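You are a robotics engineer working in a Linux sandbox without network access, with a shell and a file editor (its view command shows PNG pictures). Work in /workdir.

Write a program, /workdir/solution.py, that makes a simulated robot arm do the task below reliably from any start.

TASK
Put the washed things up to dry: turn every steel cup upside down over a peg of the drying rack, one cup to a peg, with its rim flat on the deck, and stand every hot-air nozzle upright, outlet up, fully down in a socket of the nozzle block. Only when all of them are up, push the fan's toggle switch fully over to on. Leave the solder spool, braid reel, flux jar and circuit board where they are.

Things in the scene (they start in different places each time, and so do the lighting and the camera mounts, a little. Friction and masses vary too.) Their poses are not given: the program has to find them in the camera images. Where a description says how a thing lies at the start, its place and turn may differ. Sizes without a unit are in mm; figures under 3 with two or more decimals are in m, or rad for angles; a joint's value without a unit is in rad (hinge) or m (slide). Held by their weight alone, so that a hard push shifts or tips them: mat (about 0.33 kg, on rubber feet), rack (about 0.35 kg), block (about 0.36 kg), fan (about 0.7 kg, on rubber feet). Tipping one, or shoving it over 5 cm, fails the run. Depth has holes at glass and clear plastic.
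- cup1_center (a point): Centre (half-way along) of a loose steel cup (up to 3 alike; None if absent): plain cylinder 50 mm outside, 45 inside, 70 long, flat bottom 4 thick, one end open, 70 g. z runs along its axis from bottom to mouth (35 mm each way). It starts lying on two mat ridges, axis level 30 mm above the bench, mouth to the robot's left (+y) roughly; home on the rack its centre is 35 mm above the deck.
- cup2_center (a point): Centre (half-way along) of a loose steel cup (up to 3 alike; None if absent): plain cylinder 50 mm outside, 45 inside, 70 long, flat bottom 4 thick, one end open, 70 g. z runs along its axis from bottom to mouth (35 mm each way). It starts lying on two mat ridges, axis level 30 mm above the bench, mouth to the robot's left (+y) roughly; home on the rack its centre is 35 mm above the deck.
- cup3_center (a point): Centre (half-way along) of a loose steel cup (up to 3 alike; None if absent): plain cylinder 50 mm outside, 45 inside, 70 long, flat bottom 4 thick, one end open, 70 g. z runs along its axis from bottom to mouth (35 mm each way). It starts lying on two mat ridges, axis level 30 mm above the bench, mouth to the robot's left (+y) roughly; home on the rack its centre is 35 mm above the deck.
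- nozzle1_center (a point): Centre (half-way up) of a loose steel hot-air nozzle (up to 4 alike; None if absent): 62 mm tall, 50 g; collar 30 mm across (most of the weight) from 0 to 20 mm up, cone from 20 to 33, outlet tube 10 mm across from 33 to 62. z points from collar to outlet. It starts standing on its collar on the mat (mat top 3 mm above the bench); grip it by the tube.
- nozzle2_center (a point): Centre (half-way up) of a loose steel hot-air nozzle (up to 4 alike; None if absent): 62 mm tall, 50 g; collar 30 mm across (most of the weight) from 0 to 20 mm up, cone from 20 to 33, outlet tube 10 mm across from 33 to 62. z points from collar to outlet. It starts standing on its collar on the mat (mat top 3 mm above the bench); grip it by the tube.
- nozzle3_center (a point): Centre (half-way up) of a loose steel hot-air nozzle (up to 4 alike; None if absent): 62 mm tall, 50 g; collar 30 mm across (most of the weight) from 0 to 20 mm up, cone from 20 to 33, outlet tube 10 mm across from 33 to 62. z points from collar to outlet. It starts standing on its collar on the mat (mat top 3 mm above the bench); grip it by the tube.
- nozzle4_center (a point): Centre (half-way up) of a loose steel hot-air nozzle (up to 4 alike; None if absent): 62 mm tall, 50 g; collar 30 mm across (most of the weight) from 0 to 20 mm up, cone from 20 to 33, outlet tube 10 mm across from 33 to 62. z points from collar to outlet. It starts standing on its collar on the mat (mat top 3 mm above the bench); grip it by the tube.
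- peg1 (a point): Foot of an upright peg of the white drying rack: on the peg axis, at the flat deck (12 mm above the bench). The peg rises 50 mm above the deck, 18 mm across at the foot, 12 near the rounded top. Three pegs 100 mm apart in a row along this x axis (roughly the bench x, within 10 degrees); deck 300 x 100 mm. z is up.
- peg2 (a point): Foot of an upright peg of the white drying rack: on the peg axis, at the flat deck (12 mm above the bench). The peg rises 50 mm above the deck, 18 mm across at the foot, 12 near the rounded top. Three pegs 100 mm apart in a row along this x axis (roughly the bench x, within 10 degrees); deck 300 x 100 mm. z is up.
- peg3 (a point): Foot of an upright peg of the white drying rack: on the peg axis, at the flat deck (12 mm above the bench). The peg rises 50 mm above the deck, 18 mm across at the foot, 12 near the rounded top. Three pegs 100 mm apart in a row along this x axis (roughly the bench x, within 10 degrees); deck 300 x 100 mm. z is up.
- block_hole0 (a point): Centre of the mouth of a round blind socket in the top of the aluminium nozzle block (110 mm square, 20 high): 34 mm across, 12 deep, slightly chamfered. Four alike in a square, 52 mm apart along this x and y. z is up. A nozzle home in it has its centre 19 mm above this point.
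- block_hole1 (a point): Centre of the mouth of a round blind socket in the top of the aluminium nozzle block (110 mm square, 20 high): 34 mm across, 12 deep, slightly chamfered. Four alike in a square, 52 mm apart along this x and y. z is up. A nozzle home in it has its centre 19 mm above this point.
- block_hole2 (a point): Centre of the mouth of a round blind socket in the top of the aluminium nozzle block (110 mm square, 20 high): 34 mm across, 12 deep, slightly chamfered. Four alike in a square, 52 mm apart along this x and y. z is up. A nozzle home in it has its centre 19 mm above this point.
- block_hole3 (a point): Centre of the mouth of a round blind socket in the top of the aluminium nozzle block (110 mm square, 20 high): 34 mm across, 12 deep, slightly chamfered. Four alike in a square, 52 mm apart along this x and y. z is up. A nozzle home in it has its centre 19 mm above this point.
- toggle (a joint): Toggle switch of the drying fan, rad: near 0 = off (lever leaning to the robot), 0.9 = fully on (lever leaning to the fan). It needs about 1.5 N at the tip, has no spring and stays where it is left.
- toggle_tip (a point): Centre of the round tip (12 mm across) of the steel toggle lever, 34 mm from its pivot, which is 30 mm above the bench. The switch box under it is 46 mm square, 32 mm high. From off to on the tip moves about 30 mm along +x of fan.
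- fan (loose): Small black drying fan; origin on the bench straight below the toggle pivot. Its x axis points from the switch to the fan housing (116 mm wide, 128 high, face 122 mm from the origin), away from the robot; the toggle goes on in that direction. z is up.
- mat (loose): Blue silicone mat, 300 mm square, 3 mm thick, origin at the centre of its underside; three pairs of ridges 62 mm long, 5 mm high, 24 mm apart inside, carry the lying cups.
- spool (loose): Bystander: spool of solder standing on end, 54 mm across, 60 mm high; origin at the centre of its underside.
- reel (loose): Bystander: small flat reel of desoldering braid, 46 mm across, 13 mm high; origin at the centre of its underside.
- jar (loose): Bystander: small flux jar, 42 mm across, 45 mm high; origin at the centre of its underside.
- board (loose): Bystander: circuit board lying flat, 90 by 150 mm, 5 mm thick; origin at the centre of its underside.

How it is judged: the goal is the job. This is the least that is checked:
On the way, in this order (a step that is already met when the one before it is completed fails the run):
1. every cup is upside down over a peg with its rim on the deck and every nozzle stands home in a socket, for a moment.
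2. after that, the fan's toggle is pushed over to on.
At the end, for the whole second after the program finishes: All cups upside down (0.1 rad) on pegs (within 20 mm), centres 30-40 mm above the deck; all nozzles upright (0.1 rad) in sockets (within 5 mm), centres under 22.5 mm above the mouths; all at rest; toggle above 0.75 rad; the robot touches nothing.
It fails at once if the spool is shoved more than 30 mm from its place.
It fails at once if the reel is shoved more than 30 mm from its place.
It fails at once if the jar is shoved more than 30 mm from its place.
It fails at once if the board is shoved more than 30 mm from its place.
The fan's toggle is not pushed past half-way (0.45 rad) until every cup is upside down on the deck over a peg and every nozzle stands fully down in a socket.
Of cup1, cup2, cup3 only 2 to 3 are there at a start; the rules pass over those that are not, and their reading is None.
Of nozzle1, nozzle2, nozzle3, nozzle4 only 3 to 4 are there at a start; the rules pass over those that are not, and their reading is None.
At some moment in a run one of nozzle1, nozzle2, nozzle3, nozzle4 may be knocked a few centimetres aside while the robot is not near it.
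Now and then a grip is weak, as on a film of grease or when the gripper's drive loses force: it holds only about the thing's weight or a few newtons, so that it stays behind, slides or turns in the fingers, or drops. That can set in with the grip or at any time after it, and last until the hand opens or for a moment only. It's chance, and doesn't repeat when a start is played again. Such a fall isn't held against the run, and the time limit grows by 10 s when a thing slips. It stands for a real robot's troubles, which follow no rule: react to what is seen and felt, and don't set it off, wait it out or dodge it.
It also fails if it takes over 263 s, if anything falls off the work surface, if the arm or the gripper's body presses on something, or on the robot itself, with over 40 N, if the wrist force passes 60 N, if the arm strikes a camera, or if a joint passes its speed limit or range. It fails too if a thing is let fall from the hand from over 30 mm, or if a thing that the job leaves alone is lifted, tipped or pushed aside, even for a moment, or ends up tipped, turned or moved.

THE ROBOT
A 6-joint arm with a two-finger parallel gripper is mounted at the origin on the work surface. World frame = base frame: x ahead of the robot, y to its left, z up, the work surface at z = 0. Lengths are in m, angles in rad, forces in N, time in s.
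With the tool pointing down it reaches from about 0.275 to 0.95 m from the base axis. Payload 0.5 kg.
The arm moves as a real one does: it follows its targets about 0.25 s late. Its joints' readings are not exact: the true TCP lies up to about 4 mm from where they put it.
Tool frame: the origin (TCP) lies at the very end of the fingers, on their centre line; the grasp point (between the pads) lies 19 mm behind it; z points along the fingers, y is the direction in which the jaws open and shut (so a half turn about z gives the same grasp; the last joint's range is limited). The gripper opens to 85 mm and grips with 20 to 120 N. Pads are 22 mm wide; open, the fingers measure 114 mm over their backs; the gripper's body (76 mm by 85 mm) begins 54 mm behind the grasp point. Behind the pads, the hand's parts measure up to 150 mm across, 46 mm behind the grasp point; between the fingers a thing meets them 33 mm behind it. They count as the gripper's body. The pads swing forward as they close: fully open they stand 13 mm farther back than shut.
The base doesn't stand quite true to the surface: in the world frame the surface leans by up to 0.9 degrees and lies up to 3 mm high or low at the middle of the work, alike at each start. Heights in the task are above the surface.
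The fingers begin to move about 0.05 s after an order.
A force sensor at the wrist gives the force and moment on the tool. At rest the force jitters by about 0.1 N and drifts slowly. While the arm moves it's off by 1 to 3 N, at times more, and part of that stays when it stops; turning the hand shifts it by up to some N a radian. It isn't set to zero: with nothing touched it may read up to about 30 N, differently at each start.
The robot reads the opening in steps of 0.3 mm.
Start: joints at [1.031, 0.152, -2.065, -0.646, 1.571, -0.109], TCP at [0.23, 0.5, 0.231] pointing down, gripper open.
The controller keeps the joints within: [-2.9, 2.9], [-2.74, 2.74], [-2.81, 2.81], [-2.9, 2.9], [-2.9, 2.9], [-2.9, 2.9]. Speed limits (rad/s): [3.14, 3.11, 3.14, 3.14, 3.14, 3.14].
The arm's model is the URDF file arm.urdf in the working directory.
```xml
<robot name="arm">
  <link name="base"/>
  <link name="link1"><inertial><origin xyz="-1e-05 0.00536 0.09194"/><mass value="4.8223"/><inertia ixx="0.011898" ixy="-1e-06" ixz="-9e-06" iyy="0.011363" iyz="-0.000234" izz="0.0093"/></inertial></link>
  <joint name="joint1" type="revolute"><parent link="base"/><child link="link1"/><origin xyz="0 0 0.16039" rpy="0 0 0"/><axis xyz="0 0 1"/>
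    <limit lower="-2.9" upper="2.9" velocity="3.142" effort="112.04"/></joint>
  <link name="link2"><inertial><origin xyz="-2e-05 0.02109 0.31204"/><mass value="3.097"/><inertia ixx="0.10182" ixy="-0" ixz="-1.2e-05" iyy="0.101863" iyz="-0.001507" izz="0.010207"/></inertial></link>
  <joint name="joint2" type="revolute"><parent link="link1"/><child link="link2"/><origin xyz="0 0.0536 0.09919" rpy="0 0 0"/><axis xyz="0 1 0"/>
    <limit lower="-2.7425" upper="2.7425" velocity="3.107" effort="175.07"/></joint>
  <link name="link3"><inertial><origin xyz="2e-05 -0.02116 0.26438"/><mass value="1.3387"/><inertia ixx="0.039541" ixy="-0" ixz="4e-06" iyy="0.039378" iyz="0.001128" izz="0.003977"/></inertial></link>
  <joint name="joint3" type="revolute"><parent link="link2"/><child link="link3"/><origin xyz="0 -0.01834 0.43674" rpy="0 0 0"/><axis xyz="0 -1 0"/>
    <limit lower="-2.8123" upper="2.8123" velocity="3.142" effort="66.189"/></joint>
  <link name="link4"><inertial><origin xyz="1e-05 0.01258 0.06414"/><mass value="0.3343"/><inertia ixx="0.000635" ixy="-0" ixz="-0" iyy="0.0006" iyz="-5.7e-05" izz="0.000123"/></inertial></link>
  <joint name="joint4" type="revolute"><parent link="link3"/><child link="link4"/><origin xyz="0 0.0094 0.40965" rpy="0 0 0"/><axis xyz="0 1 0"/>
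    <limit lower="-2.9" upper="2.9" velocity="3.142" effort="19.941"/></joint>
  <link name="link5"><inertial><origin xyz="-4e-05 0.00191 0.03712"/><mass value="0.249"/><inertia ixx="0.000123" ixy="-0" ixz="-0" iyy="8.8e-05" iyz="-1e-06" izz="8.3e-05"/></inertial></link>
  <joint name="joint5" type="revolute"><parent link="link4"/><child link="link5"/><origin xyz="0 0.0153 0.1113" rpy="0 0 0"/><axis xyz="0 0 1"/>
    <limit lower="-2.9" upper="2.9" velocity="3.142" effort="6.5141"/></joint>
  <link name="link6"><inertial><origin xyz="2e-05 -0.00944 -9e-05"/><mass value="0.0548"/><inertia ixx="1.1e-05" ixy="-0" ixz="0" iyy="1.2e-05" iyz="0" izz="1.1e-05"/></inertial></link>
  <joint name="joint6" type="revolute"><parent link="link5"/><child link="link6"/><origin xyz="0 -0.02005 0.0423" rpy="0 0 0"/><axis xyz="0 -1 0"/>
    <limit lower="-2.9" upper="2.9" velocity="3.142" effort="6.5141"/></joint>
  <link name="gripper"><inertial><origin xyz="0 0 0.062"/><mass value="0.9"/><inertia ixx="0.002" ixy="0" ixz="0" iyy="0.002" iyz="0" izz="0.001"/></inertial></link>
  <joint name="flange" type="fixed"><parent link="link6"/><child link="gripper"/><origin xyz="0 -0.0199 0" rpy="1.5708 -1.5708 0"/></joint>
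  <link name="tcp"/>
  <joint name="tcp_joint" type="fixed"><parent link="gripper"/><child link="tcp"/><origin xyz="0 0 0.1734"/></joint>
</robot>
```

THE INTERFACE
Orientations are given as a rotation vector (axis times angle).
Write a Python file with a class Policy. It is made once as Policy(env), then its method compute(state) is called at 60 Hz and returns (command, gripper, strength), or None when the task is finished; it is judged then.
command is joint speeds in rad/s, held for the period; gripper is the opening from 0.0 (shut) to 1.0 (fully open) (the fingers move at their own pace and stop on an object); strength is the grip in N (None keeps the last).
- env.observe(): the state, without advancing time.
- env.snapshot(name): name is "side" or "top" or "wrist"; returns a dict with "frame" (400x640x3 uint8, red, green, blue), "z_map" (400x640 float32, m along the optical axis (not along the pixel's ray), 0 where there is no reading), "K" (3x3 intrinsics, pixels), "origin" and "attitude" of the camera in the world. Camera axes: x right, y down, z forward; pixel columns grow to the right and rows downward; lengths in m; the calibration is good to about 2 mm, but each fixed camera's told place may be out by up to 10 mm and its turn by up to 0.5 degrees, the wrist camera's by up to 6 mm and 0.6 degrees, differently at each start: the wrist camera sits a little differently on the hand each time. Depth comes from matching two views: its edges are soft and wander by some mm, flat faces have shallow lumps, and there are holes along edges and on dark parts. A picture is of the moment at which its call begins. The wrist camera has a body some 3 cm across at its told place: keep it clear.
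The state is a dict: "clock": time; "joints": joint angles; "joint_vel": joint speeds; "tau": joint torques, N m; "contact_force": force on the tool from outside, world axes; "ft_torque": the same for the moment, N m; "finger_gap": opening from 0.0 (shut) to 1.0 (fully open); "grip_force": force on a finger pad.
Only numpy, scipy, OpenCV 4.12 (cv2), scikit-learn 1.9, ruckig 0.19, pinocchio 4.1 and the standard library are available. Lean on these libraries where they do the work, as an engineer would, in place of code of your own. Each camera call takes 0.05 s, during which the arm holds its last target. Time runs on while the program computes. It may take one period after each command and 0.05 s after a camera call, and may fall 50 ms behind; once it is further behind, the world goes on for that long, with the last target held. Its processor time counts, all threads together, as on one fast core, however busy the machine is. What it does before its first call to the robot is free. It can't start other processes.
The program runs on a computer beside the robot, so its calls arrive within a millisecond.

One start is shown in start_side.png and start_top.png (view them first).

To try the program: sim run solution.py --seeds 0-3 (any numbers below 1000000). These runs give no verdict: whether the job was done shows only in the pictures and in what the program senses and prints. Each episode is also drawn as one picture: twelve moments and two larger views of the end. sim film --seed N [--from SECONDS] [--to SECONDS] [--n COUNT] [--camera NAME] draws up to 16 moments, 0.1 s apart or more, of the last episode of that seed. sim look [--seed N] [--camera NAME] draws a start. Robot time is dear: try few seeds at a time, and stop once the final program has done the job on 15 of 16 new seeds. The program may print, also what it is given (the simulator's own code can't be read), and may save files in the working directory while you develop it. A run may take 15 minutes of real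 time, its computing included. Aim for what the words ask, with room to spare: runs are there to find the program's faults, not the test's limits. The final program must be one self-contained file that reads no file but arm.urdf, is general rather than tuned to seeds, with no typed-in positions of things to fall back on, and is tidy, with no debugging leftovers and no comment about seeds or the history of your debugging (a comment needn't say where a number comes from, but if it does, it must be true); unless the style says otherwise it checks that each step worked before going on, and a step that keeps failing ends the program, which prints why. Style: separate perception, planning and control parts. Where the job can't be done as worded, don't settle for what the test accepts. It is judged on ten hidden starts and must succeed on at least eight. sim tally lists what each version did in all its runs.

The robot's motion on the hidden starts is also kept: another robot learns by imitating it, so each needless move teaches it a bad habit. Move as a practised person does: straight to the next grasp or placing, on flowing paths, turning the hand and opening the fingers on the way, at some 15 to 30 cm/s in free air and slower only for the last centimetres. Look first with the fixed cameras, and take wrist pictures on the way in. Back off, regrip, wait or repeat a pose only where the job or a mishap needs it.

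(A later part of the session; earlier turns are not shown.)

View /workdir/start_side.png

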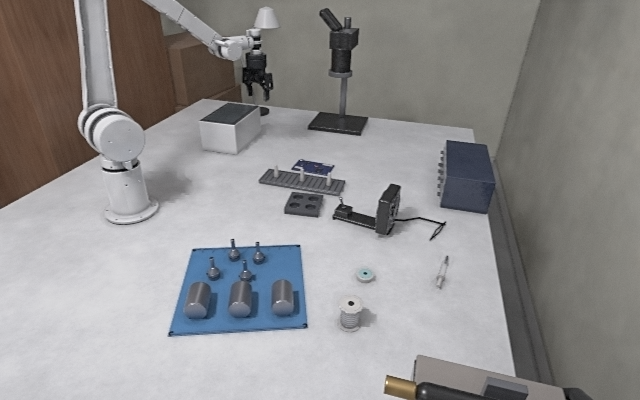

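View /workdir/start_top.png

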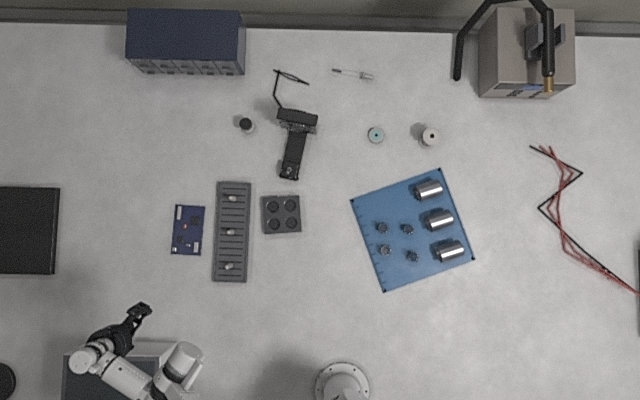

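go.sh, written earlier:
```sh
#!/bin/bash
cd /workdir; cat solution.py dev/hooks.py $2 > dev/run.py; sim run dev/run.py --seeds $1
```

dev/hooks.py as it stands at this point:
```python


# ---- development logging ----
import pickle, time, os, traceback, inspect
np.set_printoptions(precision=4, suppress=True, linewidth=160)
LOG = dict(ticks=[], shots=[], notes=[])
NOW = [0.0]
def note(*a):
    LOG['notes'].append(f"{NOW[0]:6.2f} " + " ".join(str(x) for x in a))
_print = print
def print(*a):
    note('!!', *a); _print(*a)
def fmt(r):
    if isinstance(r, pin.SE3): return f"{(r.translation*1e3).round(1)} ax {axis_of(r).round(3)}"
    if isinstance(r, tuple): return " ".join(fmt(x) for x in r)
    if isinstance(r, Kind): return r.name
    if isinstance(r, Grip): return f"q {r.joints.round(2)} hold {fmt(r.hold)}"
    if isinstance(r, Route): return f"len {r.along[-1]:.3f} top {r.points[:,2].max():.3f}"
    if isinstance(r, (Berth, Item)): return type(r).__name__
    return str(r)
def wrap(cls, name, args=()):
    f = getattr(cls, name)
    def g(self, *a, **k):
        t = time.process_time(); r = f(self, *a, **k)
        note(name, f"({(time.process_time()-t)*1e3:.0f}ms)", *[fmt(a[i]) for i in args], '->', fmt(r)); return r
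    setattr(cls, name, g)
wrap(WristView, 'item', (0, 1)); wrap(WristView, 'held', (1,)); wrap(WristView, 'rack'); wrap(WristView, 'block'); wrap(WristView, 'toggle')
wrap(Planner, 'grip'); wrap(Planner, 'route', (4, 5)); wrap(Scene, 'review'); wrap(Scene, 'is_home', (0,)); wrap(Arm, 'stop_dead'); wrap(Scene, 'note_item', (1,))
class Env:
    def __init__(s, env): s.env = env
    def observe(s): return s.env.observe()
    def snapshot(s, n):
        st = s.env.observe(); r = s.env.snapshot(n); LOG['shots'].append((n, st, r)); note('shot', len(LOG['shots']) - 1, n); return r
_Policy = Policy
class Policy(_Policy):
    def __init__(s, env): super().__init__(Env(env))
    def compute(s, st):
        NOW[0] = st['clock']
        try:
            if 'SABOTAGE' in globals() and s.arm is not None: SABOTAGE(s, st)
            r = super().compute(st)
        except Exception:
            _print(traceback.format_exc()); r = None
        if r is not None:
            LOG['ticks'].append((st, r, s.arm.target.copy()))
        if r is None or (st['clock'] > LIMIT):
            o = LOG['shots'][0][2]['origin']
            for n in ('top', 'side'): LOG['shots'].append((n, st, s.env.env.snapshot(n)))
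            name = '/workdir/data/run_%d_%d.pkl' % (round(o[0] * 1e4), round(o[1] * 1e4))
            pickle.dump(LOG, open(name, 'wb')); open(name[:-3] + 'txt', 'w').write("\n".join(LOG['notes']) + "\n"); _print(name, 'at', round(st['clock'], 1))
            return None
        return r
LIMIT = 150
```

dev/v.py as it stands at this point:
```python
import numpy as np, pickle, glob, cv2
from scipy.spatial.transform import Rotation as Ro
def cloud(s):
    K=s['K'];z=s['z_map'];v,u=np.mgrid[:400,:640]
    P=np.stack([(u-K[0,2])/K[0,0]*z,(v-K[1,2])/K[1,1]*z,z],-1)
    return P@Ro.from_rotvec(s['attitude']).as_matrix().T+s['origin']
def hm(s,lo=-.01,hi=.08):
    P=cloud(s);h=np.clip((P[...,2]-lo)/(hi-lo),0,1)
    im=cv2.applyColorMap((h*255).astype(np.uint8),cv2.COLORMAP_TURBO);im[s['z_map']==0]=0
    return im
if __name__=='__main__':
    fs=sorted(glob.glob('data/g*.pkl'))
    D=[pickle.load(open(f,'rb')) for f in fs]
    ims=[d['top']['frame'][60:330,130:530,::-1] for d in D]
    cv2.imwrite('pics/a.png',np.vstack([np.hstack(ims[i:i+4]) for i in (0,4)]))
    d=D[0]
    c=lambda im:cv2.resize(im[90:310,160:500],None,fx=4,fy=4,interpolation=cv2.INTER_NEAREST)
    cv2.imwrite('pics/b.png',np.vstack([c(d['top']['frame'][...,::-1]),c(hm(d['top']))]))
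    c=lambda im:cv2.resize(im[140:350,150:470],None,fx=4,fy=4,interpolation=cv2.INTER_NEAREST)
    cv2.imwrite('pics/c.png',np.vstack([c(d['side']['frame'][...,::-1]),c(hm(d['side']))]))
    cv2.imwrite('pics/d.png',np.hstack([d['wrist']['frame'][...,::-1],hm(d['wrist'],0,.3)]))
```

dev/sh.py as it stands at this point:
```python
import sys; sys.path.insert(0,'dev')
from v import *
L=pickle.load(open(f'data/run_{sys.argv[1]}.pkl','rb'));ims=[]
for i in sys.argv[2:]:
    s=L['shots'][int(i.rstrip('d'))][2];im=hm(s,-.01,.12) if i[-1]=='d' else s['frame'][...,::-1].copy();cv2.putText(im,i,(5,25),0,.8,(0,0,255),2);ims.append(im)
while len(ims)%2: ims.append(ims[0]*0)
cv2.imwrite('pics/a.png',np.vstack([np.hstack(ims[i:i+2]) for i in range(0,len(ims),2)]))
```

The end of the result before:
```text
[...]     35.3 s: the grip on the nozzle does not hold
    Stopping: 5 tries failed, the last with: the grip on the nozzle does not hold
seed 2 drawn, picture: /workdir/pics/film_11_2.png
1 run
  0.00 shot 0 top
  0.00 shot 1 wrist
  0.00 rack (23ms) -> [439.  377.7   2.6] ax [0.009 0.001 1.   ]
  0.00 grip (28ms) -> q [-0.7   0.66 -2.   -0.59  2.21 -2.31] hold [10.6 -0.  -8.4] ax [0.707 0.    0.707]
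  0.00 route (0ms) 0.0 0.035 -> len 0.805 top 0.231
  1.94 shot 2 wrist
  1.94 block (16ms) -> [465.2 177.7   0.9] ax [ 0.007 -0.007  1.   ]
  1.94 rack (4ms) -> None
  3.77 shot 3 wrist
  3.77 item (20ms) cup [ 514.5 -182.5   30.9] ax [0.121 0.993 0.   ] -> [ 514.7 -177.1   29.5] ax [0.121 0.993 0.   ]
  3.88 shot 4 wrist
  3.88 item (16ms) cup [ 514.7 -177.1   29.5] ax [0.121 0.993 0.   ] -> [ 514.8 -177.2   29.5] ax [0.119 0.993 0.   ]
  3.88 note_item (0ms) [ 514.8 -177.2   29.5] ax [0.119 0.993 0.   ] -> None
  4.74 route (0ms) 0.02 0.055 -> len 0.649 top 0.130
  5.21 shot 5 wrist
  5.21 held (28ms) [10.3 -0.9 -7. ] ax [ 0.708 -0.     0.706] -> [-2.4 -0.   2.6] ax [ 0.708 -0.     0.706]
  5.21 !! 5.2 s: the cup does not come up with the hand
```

```bash
cd /workdir; python - <<'E'
exec(open('dev/ed.py').read())
sub('dev/hooks.py',"""            pickle.dump(LOG, open(name, 'wb')); open""","""            for i, (n, st_, r) in enumerate(LOG['shots']):
                r = dict(r); r['frame'] = cv2.imencode('.jpg', r['frame'])[1]; r['z_map'] = cv2.imencode('.png', np.clip(r['z_map'] * 2e4, 0, 65535).round().astype(np.uint16))[1]
                pickle.dump((n, st_, r), open(name[:-4] + '_s%d' % i, 'wb'))
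            LOG['shots'] = len(LOG['shots'])
            pickle.dump(LOG, open(name, 'wb')); open""")
sub('dev/v.py',"if __name__","""def shot(run,i):
    n,st,r=pickle.load(open(f'/workdir/data/run_{run}_s{i}','rb'));r['frame']=cv2.imdecode(r['frame'],1);r['z_map']=(cv2.imdecode(r['z_map'],-1)/2e4).astype(np.float32);return n,st,r
if __name__""")
sub('dev/sh.py',"L=pickle.load(open(f'data/run_{sys.argv[1]}.pkl','rb'));","")
sub('dev/sh.py',"L['shots'][int(i.rstrip('d'))][2]","shot(sys.argv[1],i.rstrip('d'))[2]")
E
sed -i 's/^LIMIT = 150/LIMIT = 150/' dev/hooks.py; echo "LIMIT=28" > /tmp/x.py;  cp pics/film_11_2.png pics/b.png; dev/go.sh 2 /tmp/x.py; cat data/run_4912_896.txt
```

View /workdir/pics/b.png

```text
seed 2: ran (29.61 s, 0.36 s of it while the program computed)
  peaks (forces smoothed over 0.04 s; joint_speed as a share of its limit): {'wrist_N': 8.72, 'joint_speed': 0.36}
  printed:
    21.3 s: the grip on the nozzle does not hold
    23.9 s: the grip on the nozzle does not hold
    26.5 s: the grip on the nozzle does not hold
    /workdir/data/run_4912_896.pkl at 28.0
seed 2 drawn, picture: /workdir/pics/film_12_2.png
1 run
  0.00 shot 0 top
  0.00 shot 1 wrist
  0.00 rack (38ms) -> [439.  377.7   2.6] ax [0.009 0.001 1.   ]
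  0.00 grip (41ms) -> q [-0.7   0.66 -2.   -0.59  2.21 -2.31] hold [10.6 -0.  -8.4] ax [0.707 0.    0.707]
  0.00 route (0ms) 0.0 0.035 -> len 0.805 top 0.231
  1.98 shot 2 wrist
  1.98 block (32ms) -> [465.6 177.6   0.9] ax [ 0.009 -0.006  1.   ]
  1.98 rack (8ms) -> None
  3.53 shot 3 wrist
  3.53 item (16ms) cup [ 514.9 -182.6   30.9] ax [0.121 0.993 0.   ] -> [ 514.8 -177.    29.5] ax [0.12  0.993 0.   ]
  3.63 shot 4 wrist
  3.63 item (16ms) cup [ 514.8 -177.    29.5] ax [0.12  0.993 0.   ] -> [ 514.7 -177.2   29.5] ax [0.114 0.993 0.   ]
  3.63 note_item (0ms) [ 514.7 -177.2   29.5] ax [0.114 0.993 0.   ] -> None
  4.53 route (0ms) 0.02 0.055 -> len 0.650 top 0.130
  4.97 shot 5 wrist
  4.97 held (24ms) [10.6 -1.3 -6.5] ax [0.709 0.001 0.705] -> [10.7  0.  -6.2] ax [0.709 0.001 0.705]
  6.97 shot 6 wrist
  6.97 held (20ms) [10.7  0.  -6.2] ax [0.709 0.001 0.705] -> [10.8  0.2 -6.2] ax [0.709 0.001 0.705]
  6.97 rack (8ms) -> None
  8.30 shot 7 top
  8.30 review (59ms) -> False
  8.42 grip (27ms) -> q [-0.62  0.78 -1.76 -0.52  2.24 -2.22] hold [10.6  0.  -8.4] ax [0.707 0.    0.707]
  8.42 route (0ms) 0.03541933117246036 0.035 -> len 0.660 top 0.115
  8.95 shot 8 wrist
  8.95 rack (24ms) -> [436.7 377.9   2.8] ax [ 0.013 -0.005  1.   ]
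  8.95 item (16ms) cup [537.3 376.4  48.5] ax [ 0.  0. -1.] -> [539.8 377.4  48.5] ax [ 0.  0. -1.]
  8.95 is_home (0ms) [539.8 377.4  48.5] ax [ 0.  0. -1.] -> True
 11.28 shot 9 wrist
 11.28 item (20ms) cup [ 601.  -192.2   32.8] ax [0.121 0.993 0.   ] -> [ 610.4 -187.6   28.5] ax [0.119 0.993 0.   ]
 11.38 shot 10 wrist
 11.38 item (20ms) cup [ 610.4 -187.6   28.5] ax [0.119 0.993 0.   ] -> [ 610.4 -187.9   28.6] ax [0.12  0.993 0.   ]
 11.38 note_item (0ms) [ 610.4 -187.9   28.6] ax [0.12  0.993 0.   ] -> None
 12.23 route (17ms) 0.02 0.055 -> len 0.716 top 0.138
 12.65 shot 11 wrist
 12.65 held (20ms) [10.1 -0.6 -7. ] ax [ 0.708 -0.     0.706] -> [10.1  0.  -6.7] ax [ 0.708 -0.     0.706]
 14.83 shot 12 wrist
 14.83 held (16ms) [10.1  0.  -6.7] ax [ 0.708 -0.     0.706] -> [10.1 -0.1 -6.9] ax [ 0.708 -0.     0.706]
 14.83 rack (20ms) -> None
 16.17 shot 13 top
 16.17 review (52ms) -> False
 16.28 grip (26ms) -> q [-0.09  0.46 -2.4  -1.29  1.57 -1.4 ] hold [0. 0. 7.] ax [0. 0. 1.]
 16.28 route (4ms) 0.040390950192430344 0.035 -> len 0.450 top 0.123
 16.82 shot 14 wrist
 16.82 rack (32ms) -> None
 16.82 item (16ms) cup [437.3 377.7  49.8] ax [ 0.  0. -1.] -> [438.2 379.   49.5] ax [ 0.  0. -1.]
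 16.82 is_home (0ms) [438.2 379.   49.5] ax [ 0.  0. -1.] -> True
 18.13 shot 15 wrist
 18.13 item (24ms) nozzle [465.9  18.7  36.8] ax [ 0.  0. -1.] -> [468.3  19.4  33.8] ax [ 0.  0. -1.]
 18.33 shot 16 wrist
 18.33 item (24ms) nozzle [468.3  19.4  33.8] ax [ 0.  0. -1.] -> [468.1  19.7  33.5] ax [ 0.  0. -1.]
 18.33 note_item (0ms) [468.1  19.7  33.5] ax [ 0.  0. -1.] -> None
 19.17 route (3ms) 0.02 0.035 -> len 0.272 top 0.110
 19.58 shot 17 wrist
 19.58 held (33ms) [-0.3 -1.   8.4] ax [-0.001 -0.003  1.   ] -> None
 20.00 shot 18 wrist
 20.00 item (0ms) nozzle [468.1  19.7  33.5] ax [ 0.  0. -1.] -> None
 21.28 !! 21.3 s: the grip on the nozzle does not hold
 21.30 grip (20ms) -> q [-0.09  0.47 -2.39 -1.3   1.57 -1.4 ] hold [0. 0. 7.] ax [0. 0. 1.]
 21.30 route (0ms) 0.021862049944104678 0.035 -> len 0.002 top 0.042
 21.35 shot 19 wrist
 21.35 item (28ms) nozzle [468.1  19.7  33.5] ax [ 0.  0. -1.] -> [470.4  20.1  33.9] ax [ 0.  0. -1.]
 21.45 shot 20 wrist
 21.45 item (16ms) nozzle [470.4  20.1  33.9] ax [ 0.  0. -1.] -> [470.2  20.2  34. ] ax [ 0.  0. -1.]
 21.45 note_item (0ms) [470.2  20.2  34. ] ax [ 0.  0. -1.] -> None
 21.72 route (0ms) 0.02 0.035 -> len 0.272 top 0.110
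 22.15 shot 21 wrist
 22.15 held (23ms) [0.3 0.1 8.1] ax [-0.001 -0.003  1.   ] -> None
 22.57 shot 22 wrist
 22.57 item (0ms) nozzle [470.2  20.2  34. ] ax [ 0.  0. -1.] -> None
 23.88 !! 23.9 s: the grip on the nozzle does not hold
 23.90 grip (10ms) -> q [-0.08  0.47 -2.39 -1.29  1.57 -1.39] hold [0. 0. 7.] ax [0. 0. 1.]
 23.90 route (0ms) 0.022091465289691664 0.035 -> len 0.001 top 0.042
 23.95 shot 23 wrist
 23.95 item (19ms) nozzle [470.2  20.2  34. ] ax [ 0.  0. -1.] -> [471.4  21.   33.9] ax [ 0.  0. -1.]
 24.05 shot 24 wrist
 24.05 item (16ms) nozzle [471.4  21.   33.9] ax [ 0.  0. -1.] -> [471.4  20.9  33.9] ax [ 0.  0. -1.]
 24.05 note_item (0ms) [471.4  20.9  33.9] ax [ 0.  0. -1.] -> None
 24.32 route (3ms) 0.02 0.035 -> len 0.271 top 0.110
 24.75 shot 25 wrist
 24.75 held (30ms) [1.2 0.6 7.9] ax [ 0.    -0.002  1.   ] -> None
 25.17 shot 26 wrist
 25.17 item (0ms) nozzle [471.4  20.9  33.9] ax [ 0.  0. -1.] -> None
 26.48 !! 26.5 s: the grip on the nozzle does not hold
 26.50 grip (8ms) -> q [-0.08  0.48 -2.38 -1.29  1.57 -1.39] hold [0. 0. 7.] ax [0. 0. 1.]
 26.50 route (0ms) 0.022311474629157724 0.035 -> len 0.002 top 0.042
 26.55 shot 27 wrist
 26.55 item (20ms) nozzle [471.4  20.9  33.9] ax [ 0.  0. -1.] -> [472.5  21.8  33.8] ax [ 0.  0. -1.]
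 26.65 shot 28 wrist
 26.65 item (16ms) nozzle [472.5  21.8  33.8] ax [ 0.  0. -1.] -> [472.5  21.9  33.8] ax [ 0.  0. -1.]
 26.65 note_item (0ms) [472.5  21.9  33.8] ax [ 0.  0. -1.] -> None
 26.92 route (3ms) 0.02 0.035 -> len 0.269 top 0.110
 27.35 shot 29 wrist
 27.35 held (28ms) [2.2 0.8 7.7] ax [ 0.    -0.001  1.   ] -> None
 27.77 shot 30 wrist
 27.77 item (4ms) nozzle [472.5  21.9  33.8] ax [ 0.  0. -1.] -> None
```

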